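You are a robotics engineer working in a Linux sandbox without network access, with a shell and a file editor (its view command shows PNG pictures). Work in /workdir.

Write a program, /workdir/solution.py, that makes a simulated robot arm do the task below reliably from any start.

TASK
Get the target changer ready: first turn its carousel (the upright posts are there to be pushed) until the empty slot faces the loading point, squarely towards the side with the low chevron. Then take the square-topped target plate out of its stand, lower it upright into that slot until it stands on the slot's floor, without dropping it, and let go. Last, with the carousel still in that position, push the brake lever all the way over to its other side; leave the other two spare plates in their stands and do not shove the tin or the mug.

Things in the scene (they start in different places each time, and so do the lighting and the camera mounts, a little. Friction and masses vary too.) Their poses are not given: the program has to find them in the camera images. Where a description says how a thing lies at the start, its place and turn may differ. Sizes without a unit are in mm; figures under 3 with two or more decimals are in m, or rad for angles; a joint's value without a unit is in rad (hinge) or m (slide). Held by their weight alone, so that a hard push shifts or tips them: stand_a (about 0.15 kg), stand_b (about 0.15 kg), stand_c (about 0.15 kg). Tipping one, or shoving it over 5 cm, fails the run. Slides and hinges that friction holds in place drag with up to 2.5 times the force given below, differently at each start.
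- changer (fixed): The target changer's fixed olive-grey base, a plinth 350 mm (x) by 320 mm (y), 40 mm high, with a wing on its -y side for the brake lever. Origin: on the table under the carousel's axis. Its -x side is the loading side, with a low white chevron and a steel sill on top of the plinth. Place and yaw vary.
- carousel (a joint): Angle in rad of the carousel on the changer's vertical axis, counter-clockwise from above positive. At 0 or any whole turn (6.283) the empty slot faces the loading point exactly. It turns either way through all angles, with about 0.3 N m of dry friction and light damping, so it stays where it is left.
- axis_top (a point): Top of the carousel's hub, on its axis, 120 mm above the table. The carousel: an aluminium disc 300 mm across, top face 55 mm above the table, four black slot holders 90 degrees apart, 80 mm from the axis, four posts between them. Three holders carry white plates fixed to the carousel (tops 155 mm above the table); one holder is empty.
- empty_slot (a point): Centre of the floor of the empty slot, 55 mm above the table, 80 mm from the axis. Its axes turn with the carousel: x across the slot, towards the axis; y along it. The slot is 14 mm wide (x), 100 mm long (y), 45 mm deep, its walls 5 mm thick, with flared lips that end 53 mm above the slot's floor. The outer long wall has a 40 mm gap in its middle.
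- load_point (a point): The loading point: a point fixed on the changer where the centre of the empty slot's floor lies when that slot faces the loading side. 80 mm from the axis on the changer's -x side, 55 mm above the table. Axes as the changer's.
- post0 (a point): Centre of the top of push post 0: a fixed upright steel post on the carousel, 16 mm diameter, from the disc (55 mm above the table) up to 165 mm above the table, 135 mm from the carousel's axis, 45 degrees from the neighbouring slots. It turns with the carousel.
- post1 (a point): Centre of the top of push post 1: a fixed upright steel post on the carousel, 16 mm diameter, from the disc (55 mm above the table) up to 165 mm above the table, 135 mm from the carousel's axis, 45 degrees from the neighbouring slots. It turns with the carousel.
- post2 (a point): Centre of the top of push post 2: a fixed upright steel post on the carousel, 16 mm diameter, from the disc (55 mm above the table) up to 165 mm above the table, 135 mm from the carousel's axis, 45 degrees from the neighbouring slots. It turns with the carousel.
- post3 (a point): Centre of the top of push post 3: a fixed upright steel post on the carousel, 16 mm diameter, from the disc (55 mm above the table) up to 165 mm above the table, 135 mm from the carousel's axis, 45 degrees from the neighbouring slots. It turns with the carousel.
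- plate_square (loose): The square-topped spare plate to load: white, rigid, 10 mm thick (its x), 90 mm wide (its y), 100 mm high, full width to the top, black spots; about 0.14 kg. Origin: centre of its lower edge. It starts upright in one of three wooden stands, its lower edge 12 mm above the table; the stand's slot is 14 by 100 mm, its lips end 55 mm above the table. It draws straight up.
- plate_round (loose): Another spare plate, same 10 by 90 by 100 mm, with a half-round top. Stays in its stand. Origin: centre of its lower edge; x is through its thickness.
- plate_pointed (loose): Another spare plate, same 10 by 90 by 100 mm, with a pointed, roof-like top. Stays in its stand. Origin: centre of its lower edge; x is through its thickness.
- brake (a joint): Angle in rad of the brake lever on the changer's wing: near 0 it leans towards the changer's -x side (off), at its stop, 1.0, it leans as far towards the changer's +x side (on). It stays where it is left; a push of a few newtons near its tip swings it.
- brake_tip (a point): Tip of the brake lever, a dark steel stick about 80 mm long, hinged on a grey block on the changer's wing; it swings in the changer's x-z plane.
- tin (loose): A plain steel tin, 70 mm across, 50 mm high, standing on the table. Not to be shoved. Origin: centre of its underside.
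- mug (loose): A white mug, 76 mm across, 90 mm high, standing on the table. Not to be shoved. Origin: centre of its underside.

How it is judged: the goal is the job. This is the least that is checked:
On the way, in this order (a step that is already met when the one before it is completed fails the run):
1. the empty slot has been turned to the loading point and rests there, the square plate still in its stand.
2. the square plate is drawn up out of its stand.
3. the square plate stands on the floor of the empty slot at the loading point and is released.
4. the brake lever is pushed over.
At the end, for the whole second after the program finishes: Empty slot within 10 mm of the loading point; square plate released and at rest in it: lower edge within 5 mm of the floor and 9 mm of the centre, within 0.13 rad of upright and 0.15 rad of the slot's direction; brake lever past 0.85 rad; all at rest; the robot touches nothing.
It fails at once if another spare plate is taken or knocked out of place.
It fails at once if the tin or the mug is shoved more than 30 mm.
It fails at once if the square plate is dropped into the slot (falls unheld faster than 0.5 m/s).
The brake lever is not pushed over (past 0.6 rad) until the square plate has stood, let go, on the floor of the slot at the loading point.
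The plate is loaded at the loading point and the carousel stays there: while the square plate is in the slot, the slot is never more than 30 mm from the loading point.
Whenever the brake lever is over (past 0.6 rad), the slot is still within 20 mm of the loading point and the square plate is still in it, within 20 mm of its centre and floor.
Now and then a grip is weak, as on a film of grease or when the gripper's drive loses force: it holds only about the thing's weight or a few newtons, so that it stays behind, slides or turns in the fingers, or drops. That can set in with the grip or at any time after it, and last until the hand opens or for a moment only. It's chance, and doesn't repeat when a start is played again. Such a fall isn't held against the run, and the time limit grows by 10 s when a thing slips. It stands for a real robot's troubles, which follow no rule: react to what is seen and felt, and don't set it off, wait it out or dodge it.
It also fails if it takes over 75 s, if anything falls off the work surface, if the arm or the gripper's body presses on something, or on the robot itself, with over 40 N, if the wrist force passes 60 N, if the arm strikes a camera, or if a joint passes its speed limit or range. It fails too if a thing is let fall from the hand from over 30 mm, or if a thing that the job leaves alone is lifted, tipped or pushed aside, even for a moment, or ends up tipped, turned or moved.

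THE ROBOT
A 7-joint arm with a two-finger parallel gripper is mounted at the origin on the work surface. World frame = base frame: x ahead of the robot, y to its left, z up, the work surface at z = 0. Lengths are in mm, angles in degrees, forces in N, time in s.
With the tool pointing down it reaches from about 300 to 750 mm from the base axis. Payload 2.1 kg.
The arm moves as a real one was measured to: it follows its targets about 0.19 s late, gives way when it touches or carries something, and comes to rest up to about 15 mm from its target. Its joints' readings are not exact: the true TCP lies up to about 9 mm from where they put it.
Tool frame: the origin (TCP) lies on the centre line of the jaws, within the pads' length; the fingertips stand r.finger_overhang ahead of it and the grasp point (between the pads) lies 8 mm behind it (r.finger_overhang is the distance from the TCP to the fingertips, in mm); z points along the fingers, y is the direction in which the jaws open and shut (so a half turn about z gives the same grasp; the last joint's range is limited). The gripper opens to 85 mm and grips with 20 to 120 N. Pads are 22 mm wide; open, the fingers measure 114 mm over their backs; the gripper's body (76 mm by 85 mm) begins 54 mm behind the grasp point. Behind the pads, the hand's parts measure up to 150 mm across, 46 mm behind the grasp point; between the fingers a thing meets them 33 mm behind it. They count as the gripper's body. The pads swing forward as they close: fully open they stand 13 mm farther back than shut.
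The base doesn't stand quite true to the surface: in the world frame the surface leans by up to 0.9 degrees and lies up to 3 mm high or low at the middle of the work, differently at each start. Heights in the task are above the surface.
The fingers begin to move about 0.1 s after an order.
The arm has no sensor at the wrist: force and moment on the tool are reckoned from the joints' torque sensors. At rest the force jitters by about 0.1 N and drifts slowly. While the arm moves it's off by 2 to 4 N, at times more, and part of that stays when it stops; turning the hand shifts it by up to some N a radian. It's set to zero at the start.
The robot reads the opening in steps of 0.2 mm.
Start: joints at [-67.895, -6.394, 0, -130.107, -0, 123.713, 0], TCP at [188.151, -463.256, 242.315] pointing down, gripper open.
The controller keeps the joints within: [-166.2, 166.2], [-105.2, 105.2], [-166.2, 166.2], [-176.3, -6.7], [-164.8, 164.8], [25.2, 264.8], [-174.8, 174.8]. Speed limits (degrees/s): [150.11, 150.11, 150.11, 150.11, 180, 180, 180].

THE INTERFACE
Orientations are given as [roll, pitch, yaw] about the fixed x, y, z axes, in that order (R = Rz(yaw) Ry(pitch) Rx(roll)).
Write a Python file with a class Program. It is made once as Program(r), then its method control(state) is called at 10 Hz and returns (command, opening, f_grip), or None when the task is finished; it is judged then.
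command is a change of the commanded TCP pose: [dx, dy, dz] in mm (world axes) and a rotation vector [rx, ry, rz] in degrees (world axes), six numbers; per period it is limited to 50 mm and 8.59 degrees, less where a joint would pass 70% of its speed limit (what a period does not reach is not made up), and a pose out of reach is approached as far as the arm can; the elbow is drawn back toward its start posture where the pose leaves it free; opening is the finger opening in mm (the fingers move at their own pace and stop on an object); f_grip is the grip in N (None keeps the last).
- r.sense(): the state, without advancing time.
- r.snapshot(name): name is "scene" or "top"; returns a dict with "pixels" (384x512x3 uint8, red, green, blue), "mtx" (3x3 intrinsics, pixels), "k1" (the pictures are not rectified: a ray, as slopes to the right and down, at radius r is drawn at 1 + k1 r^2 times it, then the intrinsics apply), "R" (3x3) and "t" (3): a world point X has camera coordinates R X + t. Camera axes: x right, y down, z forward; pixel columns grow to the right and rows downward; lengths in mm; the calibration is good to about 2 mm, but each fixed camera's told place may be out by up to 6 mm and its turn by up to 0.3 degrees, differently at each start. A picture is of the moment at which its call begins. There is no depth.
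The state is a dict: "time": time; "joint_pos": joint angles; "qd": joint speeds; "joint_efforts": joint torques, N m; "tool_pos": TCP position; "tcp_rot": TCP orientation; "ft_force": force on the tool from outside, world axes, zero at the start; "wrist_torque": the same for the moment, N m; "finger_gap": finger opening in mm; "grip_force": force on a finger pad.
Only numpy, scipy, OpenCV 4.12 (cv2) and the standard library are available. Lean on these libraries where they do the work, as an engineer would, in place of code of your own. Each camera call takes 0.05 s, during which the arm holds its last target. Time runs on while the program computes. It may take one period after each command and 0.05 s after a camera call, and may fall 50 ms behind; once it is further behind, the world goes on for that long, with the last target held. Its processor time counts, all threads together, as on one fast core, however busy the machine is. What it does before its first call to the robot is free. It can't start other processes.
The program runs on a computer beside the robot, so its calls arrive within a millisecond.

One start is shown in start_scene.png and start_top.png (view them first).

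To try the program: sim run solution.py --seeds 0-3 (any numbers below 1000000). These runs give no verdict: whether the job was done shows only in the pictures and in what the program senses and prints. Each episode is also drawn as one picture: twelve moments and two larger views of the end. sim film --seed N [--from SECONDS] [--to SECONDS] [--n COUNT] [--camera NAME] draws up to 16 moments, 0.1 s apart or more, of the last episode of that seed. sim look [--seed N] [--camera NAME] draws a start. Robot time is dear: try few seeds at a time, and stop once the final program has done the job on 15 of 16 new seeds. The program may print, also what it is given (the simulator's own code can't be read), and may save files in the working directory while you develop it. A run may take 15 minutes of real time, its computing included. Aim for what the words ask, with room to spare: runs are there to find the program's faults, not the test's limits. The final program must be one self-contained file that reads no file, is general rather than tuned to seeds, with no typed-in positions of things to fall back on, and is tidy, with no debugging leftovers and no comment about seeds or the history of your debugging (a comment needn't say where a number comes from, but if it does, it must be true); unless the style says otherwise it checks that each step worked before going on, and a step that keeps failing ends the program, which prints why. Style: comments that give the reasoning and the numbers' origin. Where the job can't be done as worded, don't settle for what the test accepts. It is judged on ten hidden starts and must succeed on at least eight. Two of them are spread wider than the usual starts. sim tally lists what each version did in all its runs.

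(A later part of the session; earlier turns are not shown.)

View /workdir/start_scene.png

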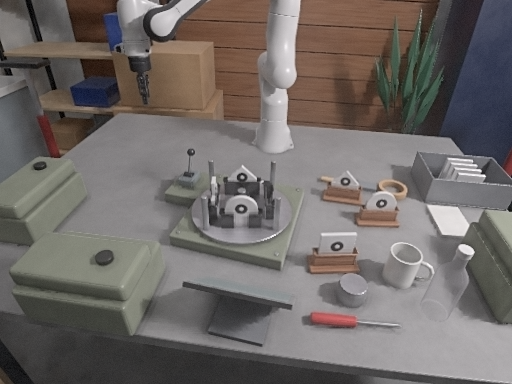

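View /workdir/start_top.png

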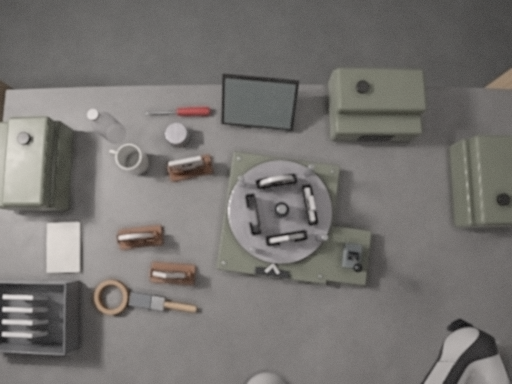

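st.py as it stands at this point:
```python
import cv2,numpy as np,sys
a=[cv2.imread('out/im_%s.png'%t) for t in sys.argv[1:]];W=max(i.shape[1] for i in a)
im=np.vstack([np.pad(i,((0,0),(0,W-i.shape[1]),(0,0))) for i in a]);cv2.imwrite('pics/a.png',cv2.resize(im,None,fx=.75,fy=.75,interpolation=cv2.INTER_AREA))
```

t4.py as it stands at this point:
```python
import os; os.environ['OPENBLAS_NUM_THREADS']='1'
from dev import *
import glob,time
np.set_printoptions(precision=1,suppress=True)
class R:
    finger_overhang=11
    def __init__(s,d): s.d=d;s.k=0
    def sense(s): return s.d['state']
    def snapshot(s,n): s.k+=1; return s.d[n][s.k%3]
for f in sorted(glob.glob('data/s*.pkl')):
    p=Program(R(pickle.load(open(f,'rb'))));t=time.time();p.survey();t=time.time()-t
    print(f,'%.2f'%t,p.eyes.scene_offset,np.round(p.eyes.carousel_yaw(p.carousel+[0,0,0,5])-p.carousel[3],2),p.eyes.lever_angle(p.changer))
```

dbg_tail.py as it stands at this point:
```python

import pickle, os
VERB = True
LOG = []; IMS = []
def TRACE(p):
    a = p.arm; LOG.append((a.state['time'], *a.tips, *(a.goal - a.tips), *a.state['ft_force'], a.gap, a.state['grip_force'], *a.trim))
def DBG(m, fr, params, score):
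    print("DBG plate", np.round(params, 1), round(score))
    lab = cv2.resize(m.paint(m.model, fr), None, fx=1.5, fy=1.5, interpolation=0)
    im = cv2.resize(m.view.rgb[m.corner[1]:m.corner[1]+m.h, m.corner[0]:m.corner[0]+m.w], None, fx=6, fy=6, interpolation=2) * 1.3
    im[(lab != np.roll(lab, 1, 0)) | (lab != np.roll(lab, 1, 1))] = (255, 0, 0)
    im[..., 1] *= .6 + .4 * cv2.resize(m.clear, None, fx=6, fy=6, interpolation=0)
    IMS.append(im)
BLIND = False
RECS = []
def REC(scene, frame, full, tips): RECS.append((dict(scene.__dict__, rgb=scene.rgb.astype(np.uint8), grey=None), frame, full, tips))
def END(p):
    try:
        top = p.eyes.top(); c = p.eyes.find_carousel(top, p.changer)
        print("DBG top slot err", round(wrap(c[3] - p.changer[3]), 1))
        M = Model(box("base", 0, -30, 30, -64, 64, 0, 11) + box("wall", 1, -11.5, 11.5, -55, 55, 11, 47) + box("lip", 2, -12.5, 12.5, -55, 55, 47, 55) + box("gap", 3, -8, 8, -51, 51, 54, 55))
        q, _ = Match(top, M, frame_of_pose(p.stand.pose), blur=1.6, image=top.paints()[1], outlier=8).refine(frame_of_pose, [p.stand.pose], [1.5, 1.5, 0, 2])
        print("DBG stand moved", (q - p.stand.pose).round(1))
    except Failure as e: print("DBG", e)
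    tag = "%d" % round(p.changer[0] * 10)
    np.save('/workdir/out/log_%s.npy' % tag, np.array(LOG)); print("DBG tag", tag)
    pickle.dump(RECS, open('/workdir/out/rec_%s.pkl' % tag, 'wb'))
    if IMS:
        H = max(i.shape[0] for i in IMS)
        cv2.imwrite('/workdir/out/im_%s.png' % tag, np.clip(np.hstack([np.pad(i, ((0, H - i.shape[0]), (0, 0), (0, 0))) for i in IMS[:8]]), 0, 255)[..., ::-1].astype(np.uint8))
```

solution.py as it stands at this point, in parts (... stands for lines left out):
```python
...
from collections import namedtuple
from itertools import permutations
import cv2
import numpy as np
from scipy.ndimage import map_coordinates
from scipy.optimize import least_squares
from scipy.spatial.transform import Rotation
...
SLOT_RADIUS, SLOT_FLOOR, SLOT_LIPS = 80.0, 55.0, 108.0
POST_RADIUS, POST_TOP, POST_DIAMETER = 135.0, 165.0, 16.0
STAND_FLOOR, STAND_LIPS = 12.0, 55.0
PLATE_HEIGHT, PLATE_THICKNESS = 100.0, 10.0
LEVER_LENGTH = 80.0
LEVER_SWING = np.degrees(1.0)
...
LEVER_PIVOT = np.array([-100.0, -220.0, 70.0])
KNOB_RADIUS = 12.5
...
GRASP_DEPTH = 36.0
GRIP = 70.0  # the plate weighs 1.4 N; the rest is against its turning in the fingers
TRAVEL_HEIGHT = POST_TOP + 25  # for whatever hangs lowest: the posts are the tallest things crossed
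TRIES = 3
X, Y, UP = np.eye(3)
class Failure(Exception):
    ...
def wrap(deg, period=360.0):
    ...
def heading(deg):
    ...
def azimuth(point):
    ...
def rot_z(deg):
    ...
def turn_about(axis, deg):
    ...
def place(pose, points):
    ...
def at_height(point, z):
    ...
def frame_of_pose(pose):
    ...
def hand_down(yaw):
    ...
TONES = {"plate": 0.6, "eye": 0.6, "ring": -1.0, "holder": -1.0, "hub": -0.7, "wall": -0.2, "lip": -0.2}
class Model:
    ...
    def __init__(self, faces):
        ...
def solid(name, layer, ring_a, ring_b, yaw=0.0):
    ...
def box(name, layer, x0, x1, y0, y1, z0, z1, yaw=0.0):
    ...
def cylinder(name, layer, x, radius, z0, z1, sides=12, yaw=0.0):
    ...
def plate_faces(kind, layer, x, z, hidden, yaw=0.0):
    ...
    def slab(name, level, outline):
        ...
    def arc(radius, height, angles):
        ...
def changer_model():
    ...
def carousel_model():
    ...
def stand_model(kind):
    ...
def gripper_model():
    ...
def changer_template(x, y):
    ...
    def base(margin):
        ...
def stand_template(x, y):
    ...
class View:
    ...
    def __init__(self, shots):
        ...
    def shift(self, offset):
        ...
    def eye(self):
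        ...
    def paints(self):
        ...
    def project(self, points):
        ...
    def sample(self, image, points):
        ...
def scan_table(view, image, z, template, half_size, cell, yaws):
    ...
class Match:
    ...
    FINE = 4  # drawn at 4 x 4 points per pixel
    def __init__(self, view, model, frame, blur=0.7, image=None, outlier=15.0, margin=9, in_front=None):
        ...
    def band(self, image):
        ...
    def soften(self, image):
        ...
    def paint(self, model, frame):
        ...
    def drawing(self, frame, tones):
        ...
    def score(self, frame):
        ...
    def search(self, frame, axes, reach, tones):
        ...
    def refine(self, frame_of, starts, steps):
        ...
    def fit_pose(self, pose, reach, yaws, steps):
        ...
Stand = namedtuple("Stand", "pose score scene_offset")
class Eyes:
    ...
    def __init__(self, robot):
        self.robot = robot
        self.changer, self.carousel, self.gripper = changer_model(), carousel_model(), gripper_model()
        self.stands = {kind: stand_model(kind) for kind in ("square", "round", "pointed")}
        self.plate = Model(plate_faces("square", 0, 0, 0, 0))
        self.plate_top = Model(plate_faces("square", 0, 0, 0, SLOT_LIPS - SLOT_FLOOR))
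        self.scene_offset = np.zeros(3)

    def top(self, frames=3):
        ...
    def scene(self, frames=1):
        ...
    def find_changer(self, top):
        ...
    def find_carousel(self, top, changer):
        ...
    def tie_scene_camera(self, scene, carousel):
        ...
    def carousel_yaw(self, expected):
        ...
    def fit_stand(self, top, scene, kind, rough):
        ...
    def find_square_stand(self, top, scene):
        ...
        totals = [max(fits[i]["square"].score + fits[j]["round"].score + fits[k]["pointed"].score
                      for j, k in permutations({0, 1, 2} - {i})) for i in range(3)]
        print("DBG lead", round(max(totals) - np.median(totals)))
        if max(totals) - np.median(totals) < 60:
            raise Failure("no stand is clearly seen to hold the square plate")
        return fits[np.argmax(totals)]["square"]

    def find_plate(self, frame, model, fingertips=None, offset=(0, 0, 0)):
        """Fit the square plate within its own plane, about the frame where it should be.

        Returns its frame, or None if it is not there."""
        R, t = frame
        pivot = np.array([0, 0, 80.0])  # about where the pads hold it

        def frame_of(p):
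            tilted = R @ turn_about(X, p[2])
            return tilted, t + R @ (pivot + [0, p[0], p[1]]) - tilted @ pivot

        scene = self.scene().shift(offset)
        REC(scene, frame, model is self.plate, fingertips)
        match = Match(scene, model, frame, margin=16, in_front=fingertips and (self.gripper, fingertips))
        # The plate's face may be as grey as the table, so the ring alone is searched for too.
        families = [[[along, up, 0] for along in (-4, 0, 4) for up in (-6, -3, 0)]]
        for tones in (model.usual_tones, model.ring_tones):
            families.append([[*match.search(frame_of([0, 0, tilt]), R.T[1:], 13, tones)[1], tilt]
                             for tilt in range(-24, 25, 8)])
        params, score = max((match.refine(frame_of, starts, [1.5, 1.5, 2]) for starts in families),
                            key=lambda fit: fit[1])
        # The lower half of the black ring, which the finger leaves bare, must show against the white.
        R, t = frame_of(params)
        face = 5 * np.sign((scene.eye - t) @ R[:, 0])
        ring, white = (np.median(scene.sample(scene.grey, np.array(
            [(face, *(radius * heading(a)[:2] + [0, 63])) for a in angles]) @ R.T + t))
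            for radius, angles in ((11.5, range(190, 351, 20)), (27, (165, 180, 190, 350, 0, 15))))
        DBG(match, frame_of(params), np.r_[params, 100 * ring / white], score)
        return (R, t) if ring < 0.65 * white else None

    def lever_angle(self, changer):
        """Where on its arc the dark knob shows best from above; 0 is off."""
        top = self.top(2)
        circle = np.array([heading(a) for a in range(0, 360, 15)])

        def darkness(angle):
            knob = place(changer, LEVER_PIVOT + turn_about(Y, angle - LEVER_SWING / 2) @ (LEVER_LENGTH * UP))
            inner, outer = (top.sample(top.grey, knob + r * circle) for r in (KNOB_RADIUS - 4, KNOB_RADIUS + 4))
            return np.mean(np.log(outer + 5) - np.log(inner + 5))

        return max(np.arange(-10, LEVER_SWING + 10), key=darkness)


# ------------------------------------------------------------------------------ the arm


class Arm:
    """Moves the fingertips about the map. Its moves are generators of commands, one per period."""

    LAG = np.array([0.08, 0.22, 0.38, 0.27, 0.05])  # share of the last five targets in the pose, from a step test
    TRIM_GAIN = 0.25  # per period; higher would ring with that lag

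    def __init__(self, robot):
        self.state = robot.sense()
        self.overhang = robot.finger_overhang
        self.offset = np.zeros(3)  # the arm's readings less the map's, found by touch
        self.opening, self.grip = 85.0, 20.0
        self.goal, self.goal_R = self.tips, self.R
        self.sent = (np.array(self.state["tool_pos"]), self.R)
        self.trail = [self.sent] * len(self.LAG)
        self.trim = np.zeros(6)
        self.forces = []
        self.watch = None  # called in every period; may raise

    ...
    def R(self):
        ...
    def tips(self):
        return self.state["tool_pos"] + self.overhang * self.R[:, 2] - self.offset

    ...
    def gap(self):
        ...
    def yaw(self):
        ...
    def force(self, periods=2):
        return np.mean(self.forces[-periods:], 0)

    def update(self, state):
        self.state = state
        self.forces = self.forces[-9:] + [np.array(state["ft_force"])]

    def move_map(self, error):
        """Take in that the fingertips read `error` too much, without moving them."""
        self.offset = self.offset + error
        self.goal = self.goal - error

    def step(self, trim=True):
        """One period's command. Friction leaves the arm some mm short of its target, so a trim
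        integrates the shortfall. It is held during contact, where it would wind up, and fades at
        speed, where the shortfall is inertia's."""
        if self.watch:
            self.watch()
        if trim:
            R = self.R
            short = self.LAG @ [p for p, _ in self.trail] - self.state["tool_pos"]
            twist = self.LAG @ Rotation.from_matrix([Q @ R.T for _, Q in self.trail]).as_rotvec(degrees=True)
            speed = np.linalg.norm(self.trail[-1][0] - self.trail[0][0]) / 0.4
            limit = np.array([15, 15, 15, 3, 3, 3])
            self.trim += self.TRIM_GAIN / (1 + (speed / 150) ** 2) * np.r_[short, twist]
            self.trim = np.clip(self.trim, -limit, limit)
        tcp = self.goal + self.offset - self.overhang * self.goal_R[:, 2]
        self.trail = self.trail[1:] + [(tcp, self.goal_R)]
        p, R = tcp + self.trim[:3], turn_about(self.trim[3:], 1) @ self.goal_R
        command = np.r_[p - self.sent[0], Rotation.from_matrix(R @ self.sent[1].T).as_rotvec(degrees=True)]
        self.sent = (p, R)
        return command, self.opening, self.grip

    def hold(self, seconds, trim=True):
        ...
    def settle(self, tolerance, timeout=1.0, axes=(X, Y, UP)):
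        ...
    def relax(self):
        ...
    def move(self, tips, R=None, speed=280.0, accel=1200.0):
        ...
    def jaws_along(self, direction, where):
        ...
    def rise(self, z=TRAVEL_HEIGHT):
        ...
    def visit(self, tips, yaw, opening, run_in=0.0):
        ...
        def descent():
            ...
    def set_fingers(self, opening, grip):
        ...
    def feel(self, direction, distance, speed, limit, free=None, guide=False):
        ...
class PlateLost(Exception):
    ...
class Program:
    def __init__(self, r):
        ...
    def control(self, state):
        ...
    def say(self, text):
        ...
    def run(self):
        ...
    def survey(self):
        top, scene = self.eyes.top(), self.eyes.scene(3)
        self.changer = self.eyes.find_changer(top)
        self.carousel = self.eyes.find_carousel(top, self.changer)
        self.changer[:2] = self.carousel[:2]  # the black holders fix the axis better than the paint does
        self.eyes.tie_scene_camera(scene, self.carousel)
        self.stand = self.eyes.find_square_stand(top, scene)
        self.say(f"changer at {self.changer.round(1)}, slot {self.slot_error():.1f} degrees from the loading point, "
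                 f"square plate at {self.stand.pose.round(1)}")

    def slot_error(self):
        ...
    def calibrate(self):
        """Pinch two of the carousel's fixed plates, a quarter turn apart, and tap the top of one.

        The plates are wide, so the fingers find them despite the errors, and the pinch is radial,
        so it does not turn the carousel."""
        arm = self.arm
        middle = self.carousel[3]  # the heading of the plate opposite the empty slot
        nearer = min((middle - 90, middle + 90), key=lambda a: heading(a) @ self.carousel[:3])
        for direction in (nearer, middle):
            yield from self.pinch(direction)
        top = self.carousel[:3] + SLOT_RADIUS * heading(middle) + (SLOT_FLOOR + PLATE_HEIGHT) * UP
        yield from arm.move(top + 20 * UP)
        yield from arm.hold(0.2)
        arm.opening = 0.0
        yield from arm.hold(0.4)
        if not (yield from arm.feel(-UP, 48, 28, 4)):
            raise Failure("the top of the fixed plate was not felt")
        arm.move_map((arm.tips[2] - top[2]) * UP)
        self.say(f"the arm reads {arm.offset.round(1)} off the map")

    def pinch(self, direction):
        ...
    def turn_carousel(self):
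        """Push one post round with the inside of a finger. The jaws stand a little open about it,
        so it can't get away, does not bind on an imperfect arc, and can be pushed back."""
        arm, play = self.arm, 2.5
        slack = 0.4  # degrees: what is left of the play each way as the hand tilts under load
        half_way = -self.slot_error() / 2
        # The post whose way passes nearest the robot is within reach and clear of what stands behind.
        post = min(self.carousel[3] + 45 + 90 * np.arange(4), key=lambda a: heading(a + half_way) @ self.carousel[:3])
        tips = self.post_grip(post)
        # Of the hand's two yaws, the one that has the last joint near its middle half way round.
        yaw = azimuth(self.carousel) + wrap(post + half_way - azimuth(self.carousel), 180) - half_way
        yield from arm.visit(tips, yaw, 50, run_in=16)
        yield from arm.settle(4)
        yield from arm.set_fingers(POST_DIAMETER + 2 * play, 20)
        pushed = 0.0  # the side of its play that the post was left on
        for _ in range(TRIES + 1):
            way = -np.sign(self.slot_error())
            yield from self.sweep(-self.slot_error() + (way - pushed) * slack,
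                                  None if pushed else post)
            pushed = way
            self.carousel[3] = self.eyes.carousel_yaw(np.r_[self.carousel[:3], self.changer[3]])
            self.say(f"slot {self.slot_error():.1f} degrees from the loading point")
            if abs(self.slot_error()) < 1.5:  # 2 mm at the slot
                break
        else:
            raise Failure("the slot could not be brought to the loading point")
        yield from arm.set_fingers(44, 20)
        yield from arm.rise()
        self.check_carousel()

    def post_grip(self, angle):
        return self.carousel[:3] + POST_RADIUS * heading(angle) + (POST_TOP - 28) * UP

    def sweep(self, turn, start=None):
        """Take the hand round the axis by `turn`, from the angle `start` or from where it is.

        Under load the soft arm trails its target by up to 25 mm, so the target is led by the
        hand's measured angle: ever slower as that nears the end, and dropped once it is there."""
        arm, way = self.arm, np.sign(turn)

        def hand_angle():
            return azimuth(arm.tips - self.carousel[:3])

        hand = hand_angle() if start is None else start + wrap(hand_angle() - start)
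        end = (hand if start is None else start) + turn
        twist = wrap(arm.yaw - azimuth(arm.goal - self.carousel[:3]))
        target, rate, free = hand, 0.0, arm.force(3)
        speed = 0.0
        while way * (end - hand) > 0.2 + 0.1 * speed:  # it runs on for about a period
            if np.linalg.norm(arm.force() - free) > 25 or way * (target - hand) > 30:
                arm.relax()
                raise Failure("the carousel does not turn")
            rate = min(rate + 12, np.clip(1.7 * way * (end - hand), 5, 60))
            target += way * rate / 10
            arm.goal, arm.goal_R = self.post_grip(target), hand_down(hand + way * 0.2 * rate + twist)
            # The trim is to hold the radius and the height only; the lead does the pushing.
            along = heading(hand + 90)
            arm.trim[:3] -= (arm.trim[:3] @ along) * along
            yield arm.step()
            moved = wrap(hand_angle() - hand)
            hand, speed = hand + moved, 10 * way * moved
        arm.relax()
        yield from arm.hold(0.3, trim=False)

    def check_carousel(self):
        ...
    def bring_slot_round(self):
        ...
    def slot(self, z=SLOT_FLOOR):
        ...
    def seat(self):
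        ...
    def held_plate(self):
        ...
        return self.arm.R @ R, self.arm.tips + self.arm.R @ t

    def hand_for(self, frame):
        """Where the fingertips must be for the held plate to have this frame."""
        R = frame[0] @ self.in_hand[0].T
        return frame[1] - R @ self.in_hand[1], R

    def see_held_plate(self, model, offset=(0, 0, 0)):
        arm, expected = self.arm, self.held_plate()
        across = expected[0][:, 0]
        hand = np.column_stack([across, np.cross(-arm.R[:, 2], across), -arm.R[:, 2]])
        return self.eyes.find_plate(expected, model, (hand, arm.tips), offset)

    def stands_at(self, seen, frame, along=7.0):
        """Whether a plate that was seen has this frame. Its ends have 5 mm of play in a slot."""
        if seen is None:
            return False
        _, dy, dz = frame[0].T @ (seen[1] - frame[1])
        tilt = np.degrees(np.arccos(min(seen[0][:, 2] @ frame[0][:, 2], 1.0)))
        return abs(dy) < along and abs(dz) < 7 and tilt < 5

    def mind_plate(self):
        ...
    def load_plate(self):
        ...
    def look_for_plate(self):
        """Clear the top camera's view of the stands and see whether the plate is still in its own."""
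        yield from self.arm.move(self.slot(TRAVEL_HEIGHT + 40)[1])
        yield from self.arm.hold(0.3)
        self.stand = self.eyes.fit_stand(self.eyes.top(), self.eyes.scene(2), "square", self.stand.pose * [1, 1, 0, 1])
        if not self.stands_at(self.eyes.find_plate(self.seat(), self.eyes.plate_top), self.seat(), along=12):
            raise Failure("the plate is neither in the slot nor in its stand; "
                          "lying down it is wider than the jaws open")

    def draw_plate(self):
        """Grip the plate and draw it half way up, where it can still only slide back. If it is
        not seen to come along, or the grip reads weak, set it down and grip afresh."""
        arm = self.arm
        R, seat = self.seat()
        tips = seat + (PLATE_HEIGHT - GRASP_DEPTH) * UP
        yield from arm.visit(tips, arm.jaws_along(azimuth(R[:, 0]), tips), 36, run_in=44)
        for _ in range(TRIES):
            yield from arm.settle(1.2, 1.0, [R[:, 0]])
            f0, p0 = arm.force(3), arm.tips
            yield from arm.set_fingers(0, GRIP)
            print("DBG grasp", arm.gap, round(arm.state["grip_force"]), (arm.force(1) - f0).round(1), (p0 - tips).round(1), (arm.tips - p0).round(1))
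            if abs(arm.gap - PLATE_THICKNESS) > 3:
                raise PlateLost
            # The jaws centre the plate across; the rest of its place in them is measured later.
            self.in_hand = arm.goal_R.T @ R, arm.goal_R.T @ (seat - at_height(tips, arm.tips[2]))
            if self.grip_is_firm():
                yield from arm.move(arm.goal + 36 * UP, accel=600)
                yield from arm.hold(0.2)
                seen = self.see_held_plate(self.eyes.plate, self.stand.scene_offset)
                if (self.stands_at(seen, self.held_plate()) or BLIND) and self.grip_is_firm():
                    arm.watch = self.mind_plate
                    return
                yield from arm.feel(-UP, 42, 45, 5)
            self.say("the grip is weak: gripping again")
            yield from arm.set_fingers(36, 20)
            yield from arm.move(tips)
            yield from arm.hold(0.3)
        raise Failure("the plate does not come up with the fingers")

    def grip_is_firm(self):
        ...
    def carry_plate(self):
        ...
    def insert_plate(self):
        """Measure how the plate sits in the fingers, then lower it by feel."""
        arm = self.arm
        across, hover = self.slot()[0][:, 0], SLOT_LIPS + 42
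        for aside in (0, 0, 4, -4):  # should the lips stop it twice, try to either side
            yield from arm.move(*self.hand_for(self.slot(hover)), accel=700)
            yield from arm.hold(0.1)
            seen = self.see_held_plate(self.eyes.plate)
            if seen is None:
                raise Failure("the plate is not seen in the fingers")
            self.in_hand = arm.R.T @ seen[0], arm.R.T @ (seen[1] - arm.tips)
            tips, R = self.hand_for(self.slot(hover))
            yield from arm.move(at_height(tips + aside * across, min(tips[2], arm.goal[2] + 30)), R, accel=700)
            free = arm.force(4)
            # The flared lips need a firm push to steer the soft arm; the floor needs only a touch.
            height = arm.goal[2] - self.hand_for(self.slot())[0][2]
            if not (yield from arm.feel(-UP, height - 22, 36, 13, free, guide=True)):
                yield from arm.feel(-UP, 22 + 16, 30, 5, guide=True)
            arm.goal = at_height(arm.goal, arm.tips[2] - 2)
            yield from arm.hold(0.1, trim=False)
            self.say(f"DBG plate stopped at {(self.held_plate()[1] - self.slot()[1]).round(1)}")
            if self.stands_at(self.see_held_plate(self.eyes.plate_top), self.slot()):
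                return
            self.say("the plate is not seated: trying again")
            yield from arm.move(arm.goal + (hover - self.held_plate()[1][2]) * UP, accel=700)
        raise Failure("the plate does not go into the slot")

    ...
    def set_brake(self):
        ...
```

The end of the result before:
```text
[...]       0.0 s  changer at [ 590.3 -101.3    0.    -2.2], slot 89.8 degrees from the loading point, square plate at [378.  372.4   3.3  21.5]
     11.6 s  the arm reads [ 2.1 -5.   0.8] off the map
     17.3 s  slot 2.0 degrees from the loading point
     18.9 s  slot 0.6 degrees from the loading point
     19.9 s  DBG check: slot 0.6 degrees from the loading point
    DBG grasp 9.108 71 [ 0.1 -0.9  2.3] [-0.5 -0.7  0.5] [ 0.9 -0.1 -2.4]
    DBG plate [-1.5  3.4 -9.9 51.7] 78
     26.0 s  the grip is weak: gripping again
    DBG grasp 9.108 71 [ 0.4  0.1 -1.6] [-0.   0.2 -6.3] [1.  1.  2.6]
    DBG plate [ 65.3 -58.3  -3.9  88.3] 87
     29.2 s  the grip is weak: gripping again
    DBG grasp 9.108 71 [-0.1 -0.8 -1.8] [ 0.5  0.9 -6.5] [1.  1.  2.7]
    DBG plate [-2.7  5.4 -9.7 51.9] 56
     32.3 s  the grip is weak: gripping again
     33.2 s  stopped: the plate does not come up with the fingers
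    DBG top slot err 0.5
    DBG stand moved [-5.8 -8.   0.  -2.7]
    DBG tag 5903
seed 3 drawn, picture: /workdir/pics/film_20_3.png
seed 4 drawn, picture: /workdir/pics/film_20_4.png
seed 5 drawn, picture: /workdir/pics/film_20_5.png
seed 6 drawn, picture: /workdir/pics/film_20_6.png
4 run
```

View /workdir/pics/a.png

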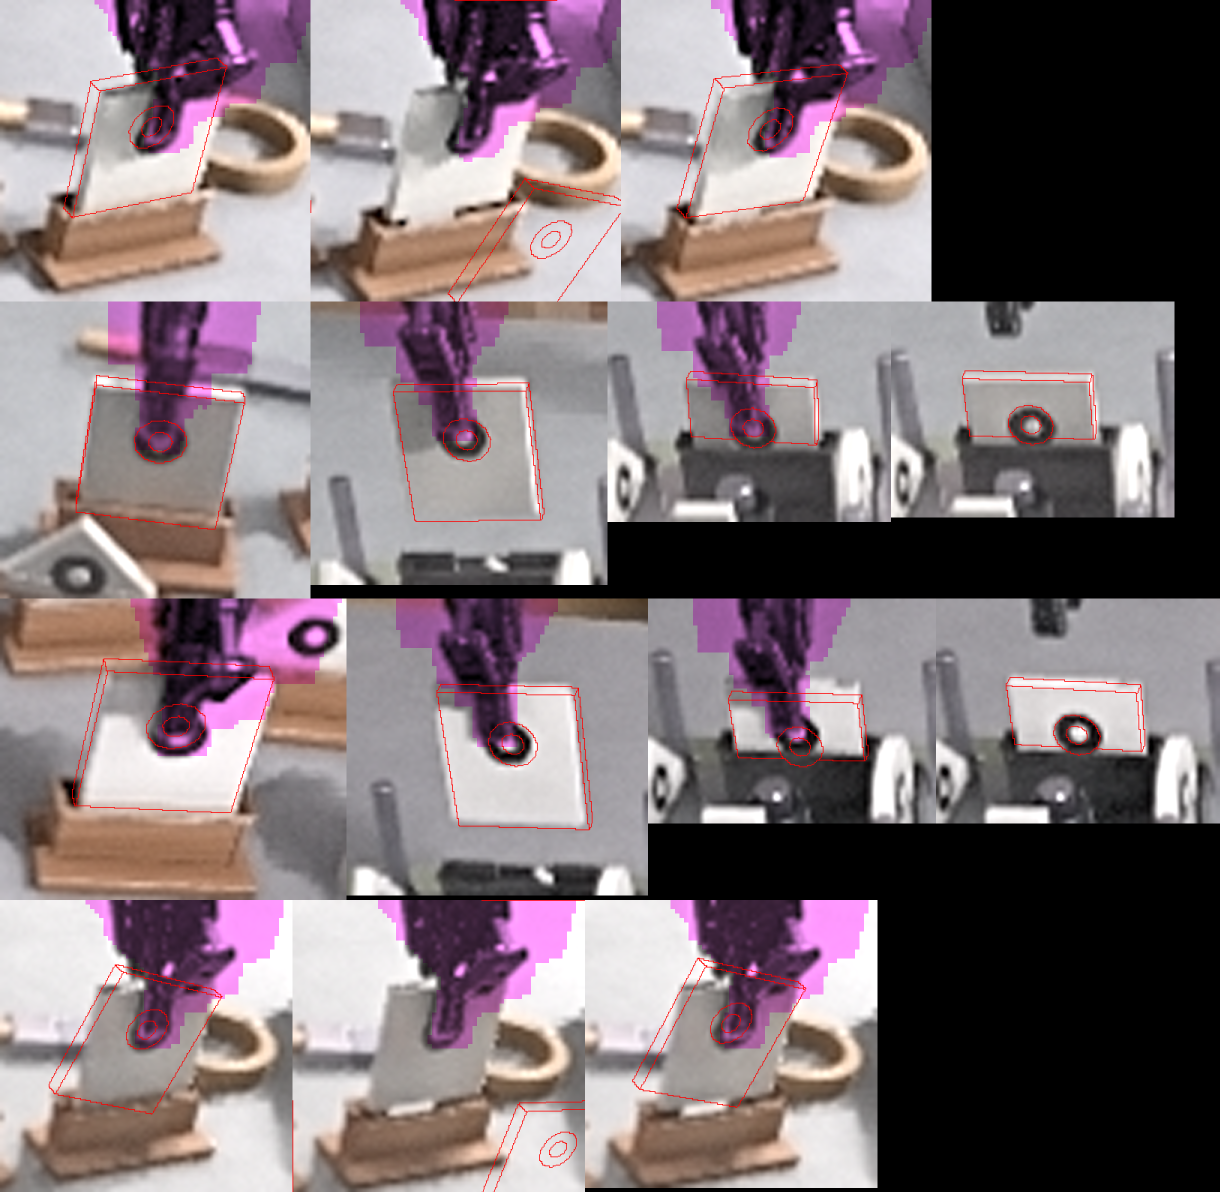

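```bash
cd /workdir; python3 - <<'E'
s=open('solution.py').read()
def rep(a,b,n=1):
    global s
    assert s.count(a)>=1,a
    s=s.replace(a,b)
a=s.index("    def find_plate"); b=s.index("    def lever_angle")
s=s[:a]+'''    def find_plate(self, frame, model, fingertips=None, offset=(0, 0, 0)):
        """Fit the square plate within its own plane, about the frame where it should be.

        Returns its frame, or None if it is not there."""
        R, t = frame
        pivot = np.array([0, 0, 80.0])  # about where the pads hold it

        def frame_of(p):
            tilted = R @ turn_about(X, p[2])
            return tilted, t + R @ (pivot + [0, p[0], p[1]]) - tilted @ pivot

        scene = self.scene().shift(offset)
        REC(scene, frame, model is self.plate, fingertips)
        match = Match(scene, model, frame, margin=16, in_front=fingertips and (self.gripper, fingertips))
        near = [[along, up, 0] for along in (-4, 0, 4) for up in (-6, -3, 0, 3)]
        fits = [match.refine(frame_of, near, [1.5, 1.5, 2])]
        # In case it has slipped. Its face may be as grey as the table, so the ring alone is
        # searched for too. Such a fit must be clearly the better one to be believed.
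        for tones in (model.usual_tones, model.ring_tones):
            starts = [[*match.search(frame_of([0, 0, tilt]), R.T[1:], 13, tones)[1], tilt] for tilt in range(-24, 25, 8)]
            params, score = match.refine(frame_of, starts, [1.5, 1.5, 2])
            fits.append((params, score / 1.15))
        for params, score in sorted(fits, key=lambda fit: -fit[1]):
            # The ring's lower half, which the finger leaves bare, must show against the face beside it.
            ring, face = (np.median(self.on_face(scene, frame_of(params), [r * heading(a)[:2] + [0, 63] for a in angles]))
                          for r, angles in ((11.5, range(190, 351, 20)), (27, (180, 190, 200, 340, 350, 0))))
            DBG(match, frame_of(params), np.r_[params, 100 * ring / face], score)
            if ring < 0.65 * face:
                return frame_of(params)
        return None

    @staticmethod
    def on_face(scene, frame, points):
        """The brightness at points (y, height) of the plate's face that the camera sees."""
        R, t = frame
        side = PLATE_THICKNESS / 2 * np.sign((scene.eye - t) @ R[:, 0])
        return scene.sample(scene.grey, np.array([(side, y, z) for y, z in points]) @ R.T + t)

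    def plate_has_slid(self, frame, offset):
        """The ring ends 47 mm up the plate, and below it the face is blank. If anything dark shows
        there, the plate is over 10 mm lower than this frame says."""
        scene = self.scene().shift(offset)
        REC(scene, frame, None, None)

        def patch(y0, y1):
            return self.on_face(scene, frame, [(y, z) for y in range(y0, y1 + 1, 2) for z in range(22, 39, 2)])

        # The darker side sets the level, so that the hand's shadow does not count as dark.
        level = min(np.median(patch(-34, -24)), np.median(patch(24, 34)))
        print("DBG slid", round(np.percentile(patch(-14, 14), 5) / level, 2))
        return np.percentile(patch(-14, 14), 5) < 0.6 * level

'''+s[b:]
rep('''                seen = self.see_held_plate(self.eyes.plate, self.stand.scene_offset)
                if (self.stands_at(seen, self.held_plate()) or BLIND) and self.grip_is_firm():''','''                if self.grip_is_firm() and not self.eyes.plate_has_slid(self.held_plate(), self.stand.scene_offset):''')
rep("            yield from arm.move(tips)\n            yield from arm.hold(0.3)\n","            arm.relax()\n            yield from arm.move(tips)\n            yield from arm.hold(0.2)\n            yield from arm.settle(2)\n")
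rep("def see_held_plate(self, model, offset=(0, 0, 0)):","def see_held_plate(self):")
rep("self.eyes.find_plate(expected, model, (hand, arm.tips), offset)","self.eyes.find_plate(expected, self.eyes.plate, (hand, arm.tips))")
rep("self.see_held_plate(self.eyes.plate)","self.see_held_plate()")
rep("            if self.stands_at(self.see_held_plate(self.eyes.plate_top), self.slot()):\n","            # The lips are 53 mm above the floor, so the height tells the one from the other.\n            if self.held_plate()[1][2] < SLOT_FLOOR + 9:\n")
rep("self.eyes.find_plate(self.seat(), self.eyes.plate_top), self.seat(), along=12)","self.eyes.find_plate(self.seat(), self.eyes.plate_top, offset=self.stand.scene_offset),\n                              self.seat())")
rep("def stands_at(self, seen, frame, along=7.0):","@staticmethod\n    def stands_at(seen, frame):");rep("abs(dy) < along","abs(dy) < 9")
rep("self.plate_top = Model(plate_faces(\"square\", 0, 0, 0, SLOT_LIPS - SLOT_FLOOR))","self.plate_top = Model(plate_faces(\"square\", 0, 0, 0, SLOT_LIPS - SLOT_FLOOR))  # what shows above a slot")
# turning
rep("        slack = 0.4  # degrees: what is left of the play each way as the hand tilts under load\n","        slack = 0.8  # degrees: the play each way, less what the hand's tilt under load takes up\n")
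rep('''        pushed = 0.0  # the side of its play that the post was left on
''','''        angle, pushed = post, 0.0  # the hand's angle, and the way it last pushed
''')
rep('''            yield from self.sweep(-self.slot_error() + (way - pushed) * slack,
                                  None if pushed else post)
            pushed = way
''','''            turn = -self.slot_error() + (way - pushed) * slack
            angle = yield from self.sweep(angle, angle + turn)
            pushed = way
''')
rep('''    def sweep(self, turn, start=None):
        """Take the hand round the axis by `turn`, from the angle `start` or from where it is.
''','''    def sweep(self, start, end):
        """Take the hand round the axis from about `start` to `end`; returns how far it got.
''')
rep("arm, way = self.arm, np.sign(turn)","arm, way = self.arm, np.sign(end - start)")
rep('''        hand = hand_angle() if start is None else start + wrap(hand_angle() - start)
        end = (hand if start is None else start) + turn
''','''        hand = start + wrap(hand_angle() - start)
''')
rep('''        arm.relax()
        yield from arm.hold(0.3, trim=False)
''','''        arm.relax()
        yield from arm.hold(0.3, trim=False)
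        return hand + way * 0.05 * speed
''')
rep("0.2 + 0.1 * speed:  # it runs on for about a period","0.2 + 0.05 * speed:  # it runs on for about half a period")
open('solution.py','w').write(s)
E
cat solution.py dbg_tail.py > dev.py
cat > t5.py <<'E'
import os; os.environ['OPENBLAS_NUM_THREADS']='1'
from dev import *
import glob,io,contextlib
E_=Eyes(None)
for f in sorted(glob.glob('out/rec_*.pkl')):
    for k,(d,fr,full,tips) in enumerate(pickle.load(open(f,'rb'))):
        v=View.__new__(View);v.__dict__.update(d);v.rgb=np.float32(v.rgb);v.grey=v.rgb.mean(-1);E_.scene=lambda:v
        if full is None or (full and fr[1][2]<100):
            b=io.StringIO()
            with contextlib.redirect_stdout(b):
                for up in(-3,0,3,6,9,12,16,22,30,36): E_.plate_has_slid((fr[0],fr[1]+up*UP),(0,0,0))
            print(f,k,b.getvalue().replace('DBG slid','').replace('\n',''))
        elif full:
            print(f,k,'hover; claimed offsets')
            for a,u,t in((0,0,0),(0,15,0),(8,22,15),(-10,5,-20)):
                R=fr[0]@turn_about(X,t);c=(R,fr[1]+fr[0]@np.array([0,a,u+80])-R@np.array([0,0,80.]))
                with contextlib.redirect_stdout(io.StringIO()): r=E_.find_plate(c,E_.plate,tips)
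                print('    ',(a,u,t),None if r is None else ((fr[0].T@(r[1]-fr[1])).round(1),round(np.degrees(np.arcsin((fr[0].T@r[0])[2,1])),1)))
E
python3 t5.py
```

```text
out/rec_5194.pkl 0  1.01 1.0 1.0 0.95 0.73 0.48 0.38 0.37 0.37 0.39
out/rec_5194.pkl 1 hover; claimed offsets
     (0, 0, 0) (array([ 0. ,  3.1, -2.7]), np.float64(0.5))
     (0, 15, 0) (array([-0. ,  3.1, -2.7]), np.float64(0.5))
     (8, 22, 15) (array([-0. ,  3. , -2.6]), np.float64(0.4))
     (-10, 5, -20) (array([ 0. ,  2.9, -2.6]), np.float64(0.3))
out/rec_5234.pkl 0  0.95 0.99 1.0 0.99 0.99 1.0 0.8 0.26 0.3 0.27
out/rec_5234.pkl 1  0.98 0.99 0.99 1.0 1.0 1.01 0.85 0.39 0.36 0.29
out/rec_5234.pkl 2  0.99 0.98 0.98 0.99 0.99 0.99 0.86 0.41 0.37 0.27
out/rec_5316.pkl 0  0.98 0.98 0.98 0.99 0.99 1.0 0.67 0.21 0.19 0.19
out/rec_5316.pkl 1 hover; claimed offsets
     (0, 0, 0) (array([-0. ,  4.9, -1.8]), np.float64(0.7))
     (0, 15, 0) (array([ 0. ,  4.8, -1.3]), np.float64(0.8))
     (8, 22, 15) (array([ 0. ,  5.2, -1.6]), np.float64(0.9))
     (-10, 5, -20) (array([-0. ,  5.2, -1.6]), np.float64(0.8))
out/rec_5903.pkl 0  0.98 0.99 0.98 0.99 1.01 1.0 0.72 0.45 0.45 0.43
out/rec_5903.pkl 1  1.0 1.01 1.03 1.03 1.03 1.0 0.74 0.52 0.52 0.47
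out/rec_5903.pkl 2  0.98 1.0 1.02 1.02 1.03 1.02 0.78 0.53 0.53 0.43
```

```bash
cd /workdir; python3 - <<'E'
s=open('solution.py').read()
def rep(a,b,n=1):
    global s
    assert s.count(a)>=1,a
    s=s.replace(a,b)
rep("found by touch\n","found by touch\n        self.touched_at = 0.0  # the azimuth at which that was done\n")
rep('''        return self.state["tool_pos"] + self.overhang * self.R[:, 2] - self.offset
''','''        read = self.state["tool_pos"] + self.overhang * self.R[:, 2]
        return read - self.offset_at(read)
''')
rep("self.goal + self.offset - self.overhang","self.goal + self.offset_at(self.goal) - self.overhang")
rep("    def move_map(self",'''    def offset_at(self, point):
        """The camera's part of the offset is the same everywhere, but the joints' part turns with
        the arm about its base. The two are about as large, so half is taken to turn."""
        return (self.offset + rot_z(azimuth(point) - self.touched_at) @ self.offset) / 2

    def move_map(self''')
rep("        middle = self.carousel[3]  #","        arm.touched_at = azimuth(self.carousel)\n        middle = self.carousel[3]  #")
rep("tips), 36, run_in=44)","tips), 42, run_in=44)")
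rep("0.6 * level","0.68 * level")
rep("over 10 mm lower","some 15 mm or more lower")
rep("        self.changer = self.eyes.find_changer(top)\n","        self.changer = self.eyes.find_changer(top)\n        self.DBG0 = top, scene\n")
open('solution.py','w').write(s)
s=open('dbg_tail.py').read()
a=s.index("        M = Model(");b=s.index("    except Failure as e")
s=s[:a]+'''        for v0, v1 in ((p.DBG0[1], p.eyes.scene(3)), (p.DBG0[0], top)):
            pose = p.stand.pose + np.r_[p.stand.scene_offset, 0] * (v0 is p.DBG0[1])
            mask = np.zeros(v0.grey.shape, np.uint8)
            hull = lambda pts: cv2.convexHull(np.int32(np.rint(v0.project(place(pose, pts)))))
            cv2.fillConvexPoly(mask, hull([(x, y, z) for x in (-40, 40) for y in (-74, 74) for z in (0, 25)]), 1)
            cv2.fillConvexPoly(mask, hull([(x, y, z) for x in (-13, 13) for y in (-53, 53) for z in (48, 118)]), 0)
            a, b = (cv2.GaussianBlur(v.paints()[1], (0, 0), .8) for v in (v0, v1)); ys, xs = np.nonzero(mask)
            P = place(pose, [0, 0, 15]); J = (v0.project(P + rot_z(pose[3]).T[:2]) - v0.project(P)).T
            def res(d):
                u = J @ d[:2]; return map_coordinates(b, [ys + u[1], xs + u[0]], order=3) * d[2] + d[3] - a[ys, xs]
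            from scipy.optimize import minimize
            r = least_squares(res, [.3, .3, 1, 0.1], diff_step=.2, loss='soft_l1')
            print("DBG stand moved (across, along)", r.x[:2].round(1))
'''+s[b:]
s=s.replace("a, b = (cv2.GaussianBlur(v.paints()[1], (0, 0), .8) for","a, b = (cv2.GaussianBlur(v.paints()[1], (0, 0), .8).astype(float) for").replace("order=3)","order=1)").replace(", diff_step=.2","")
open('dbg_tail.py','w').write(s)
E
cat solution.py dbg_tail.py > dev.py; sim run dev.py --seeds 6-11 | tee run.txt; python3 st.py $(grep tag run.txt | awk '{print $3}')
```

View /workdir/pics/a.png

```text
seed 6: ran (41.32 s, 0.72 s of it while the program computed)
  peaks (forces smoothed over 0.04 s; joint_speed as a share of its limit): {'wrist_N': 13.77, 'joint_speed': 0.53}
  printed:
    DBG lead 361
      0.0 s  changer at [ 590.3 -101.3    0.    -2.2], slot 89.8 degrees from the loading point, square plate at [378.  372.4   3.3  21.5]
     11.6 s  the arm reads [ 2.1 -5.2  0.8] off the map
     17.4 s  slot 0.7 degrees from the loading point
     18.4 s  DBG check: slot 0.7 degrees from the loading point
    DBG grasp 9.108 70 [-0.4 -0.3  1.8] [-0.5 -0.7  0.5] [ 0.7 -0.1 -2.4]
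    DBG slid 0.98
    DBG plate [ 2.5  0.5  1.2 37.3] 450
     31.1 s  DBG plate stopped at [ 1.1 -1.6  1.9]
     32.2 s  DBG check: slot 0.6 degrees from the loading point
    DBG plate [-3.2  0.5 -0.7 34.8] 310
     32.2 s  the plate stands in the slot
     39.6 s  brake lever at 0.96 rad
     39.6 s  done
    DBG top slot err 0.6
    DBG stand moved (across, along) [-1.   0.4]
    DBG stand moved (across, along) [-0.3  0.3]
    DBG tag 5903
seed 7: ran (44.07 s, 0.87 s of it while the program computed)
  peaks (forces smoothed over 0.04 s; joint_speed as a share of its limit): {'wrist_N': 14.84, 'joint_speed': 0.5}
  printed:
    DBG lead 711
      0.0 s  changer at [ 552.7 -189.9    0.    -7.4], slot 122.5 degrees from the loading point, square plate at [565.4 124.2   3.    6.6]
     11.5 s  the arm reads [ 0.1 -5.6 -1.5] off the map
     21.0 s  slot -0.1 degrees from the loading point
     22.0 s  DBG check: slot -0.1 degrees from the loading point
    DBG grasp 9.108 70 [-0.8 -0.4  2. ] [-0.6 -0.7  0.4] [ 0.7 -0.5 -2. ]
    DBG slid 0.98
    DBG plate [ 1.8  1.   1.4 31.6] 481
     33.9 s  DBG plate stopped at [ 1.  -1.9  0.7]
     35.0 s  DBG check: slot -0.1 degrees from the loading point
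    DBG plate [-3.4 -0.4  0.4 38.1] 325
     35.0 s  the plate stands in the slot
     42.4 s  brake lever at 0.96 rad
     42.4 s  done
    DBG top slot err -0.0
    DBG stand moved (across, along) [-0.3  0.2]
    DBG stand moved (across, along) [-0.1  0.1]
    DBG tag 5527
seed 8: ran (44.65 s, 0.75 s of it while the program computed)
  peaks (forces smoothed over 0.04 s; joint_speed as a share of its limit): {'wrist_N': 14.13, 'joint_speed': 0.44}
  printed:
    DBG lead 748
      0.0 s  changer at [ 561.1 -171.1    0.    -0.8], slot -58.6 degrees from the loading point, square plate at [505.8 475.3  -0.8  26.1]
     11.7 s  the arm reads [ 0.1 -4.3 -1.2] off the map
     18.4 s  slot 0.3 degrees from the loading point
     19.3 s  DBG check: slot 0.3 degrees from the loading point
    DBG grasp 9.108 70 [-1.5 -0.5  0.5] [-0.9 -0.7 -1.3] [1.4 1.  1. ]
    DBG slid 1.04
    DBG plate [-0.1 -0.6 -0.3 41.5] 411
     34.4 s  DBG plate stopped at [ 0.8  0.  -0. ]
     35.5 s  DBG check: slot 0.2 degrees from the loading point
    DBG plate [-1.2 -0.2 -0.1 43.4] 246
     35.5 s  the plate stands in the slot
     43.0 s  brake lever at 0.99 rad
     43.0 s  done
    DBG top slot err 0.8
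    DBG stand moved (across, along) [1.8 0.4]
    DBG stand moved (across, along) [ 1.7 -0.2]
    DBG tag 5611
seed 9: ran (41.45 s, 0.65 s of it while the program computed)
  peaks (forces smoothed over 0.04 s; joint_speed as a share of its limit): {'wrist_N': 17.21, 'joint_speed': 0.49}
  printed:
    DBG lead 402
      0.0 s  changer at [ 564.1 -143.7    0.     5.2], slot -94.8 degrees from the loading point, square plate at [574.9 243.5   1.3  -8.2]
     11.7 s  the arm reads [-5.9 -9.8 -0.6] off the map
     17.4 s  slot 0.3 degrees from the loading point
     18.3 s  DBG check: slot 0.3 degrees from the loading point
    DBG grasp 9.108 70 [-0.8 -1.3  2.9] [-0.3 -1.9  0.4] [-0.1  1.  -1.9]
    DBG slid 1.0
    DBG plate [ 3.3 -3.7  0.1 17.6] 333
     31.2 s  DBG plate stopped at [ 1.8 -0.2  1. ]
     32.4 s  DBG check: slot 0.3 degrees from the loading point
    DBG plate [-0.5 -0.9 -1.7 10.5] 429
     32.4 s  the plate stands in the slot
     39.8 s  brake lever at 0.98 rad
     39.8 s  done
    DBG top slot err 0.2
    DBG stand moved (across, along) [3.7 0.6]
    DBG stand moved (across, along) [3.5 0.2]
    DBG tag 5641
seed 10: ran (42.95 s, 0.55 s of it while the program computed)
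  peaks (forces smoothed over 0.04 s; joint_speed as a share of its limit): {'wrist_N': 15.11, 'joint_speed': 0.42}
  printed:
    DBG lead 514
      0.0 s  changer at [543.6 -72.6   0.   -9.8], slot -176.8 degrees from the loading point, square plate at [554.5 312.6   3.3  20.9]
     11.9 s  the arm reads [ 2.1 -6.   1.2] off the map
     18.9 s  slot 1.1 degrees from the loading point
     19.9 s  DBG check: slot 1.2 degrees from the loading point
    DBG grasp 9.108 69 [ 0.4 -0.2  2.5] [-0.3 -1.9  0.5] [ 0.3  0.1 -1.8]
    DBG slid 1.03
    DBG plate [ 1.8 -4.3  0.7 43.6] 494
     32.9 s  DBG plate stopped at [ 1.2 -0.3  0.4]
     34.0 s  DBG check: slot 1.1 degrees from the loading point
    DBG plate [-1.4 -0.6  0.3 45.6] 348
     34.0 s  the plate stands in the slot
     41.2 s  brake lever at 0.98 rad
     41.2 s  done
    DBG top slot err 1.2
    DBG stand moved (across, along) [3.8 0.1]
    DBG stand moved (across, along) [ 3.5 -0.2]
    DBG tag 5436
seed 11: ran (42.74 s, 0.64 s of it while the program computed)
  peaks (forces smoothed over 0.04 s; joint_speed as a share of its limit): {'wrist_N': 11.49, 'joint_speed': 0.54}
  printed:
    DBG lead 678
      0.0 s  changer at [ 585.5 -116.3    0.    13.6], slot 99.0 degrees from the loading point, square plate at [545.  345.3  -2.7  25.8]
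     11.8 s  the arm reads [ 6.5 -6.6 -3.6] off the map
     18.2 s  slot 0.4 degrees from the loading point
     19.2 s  DBG check: slot 0.3 degrees from the loading point
    DBG grasp 9.108 70 [-0.4  0.2  2.7] [-0.5 -1.2  0.3] [-0.1  1.1 -2.1]
    DBG slid 0.99
    DBG plate [-1.5  0.3  0.4 18.5] 184
     32.3 s  DBG plate stopped at [ 2.2 -0.   0.1]
     33.4 s  DBG check: slot 0.3 degrees from the loading point
    DBG plate [-1.3 -1.8 -0.3 14.6] 394
     33.4 s  the plate stands in the slot
     41.0 s  brake lever at 0.98 rad
     41.0 s  done
    DBG top slot err 0.7
    DBG stand moved (across, along) [-0.7 -0.1]
    DBG stand moved (across, along) [-0.9 -0.5]
    DBG tag 5855
seed 6 drawn, picture: /workdir/pics/film_26_6.png
seed 7 drawn, picture: /workdir/pics/film_26_7.png
seed 8 drawn, picture: /workdir/pics/film_26_8.png
seed 9 drawn, picture: /workdir/pics/film_26_9.png
seed 10 drawn, picture: /workdir/pics/film_26_10.png
seed 11 drawn, picture: /workdir/pics/film_26_11.png
6 run
```

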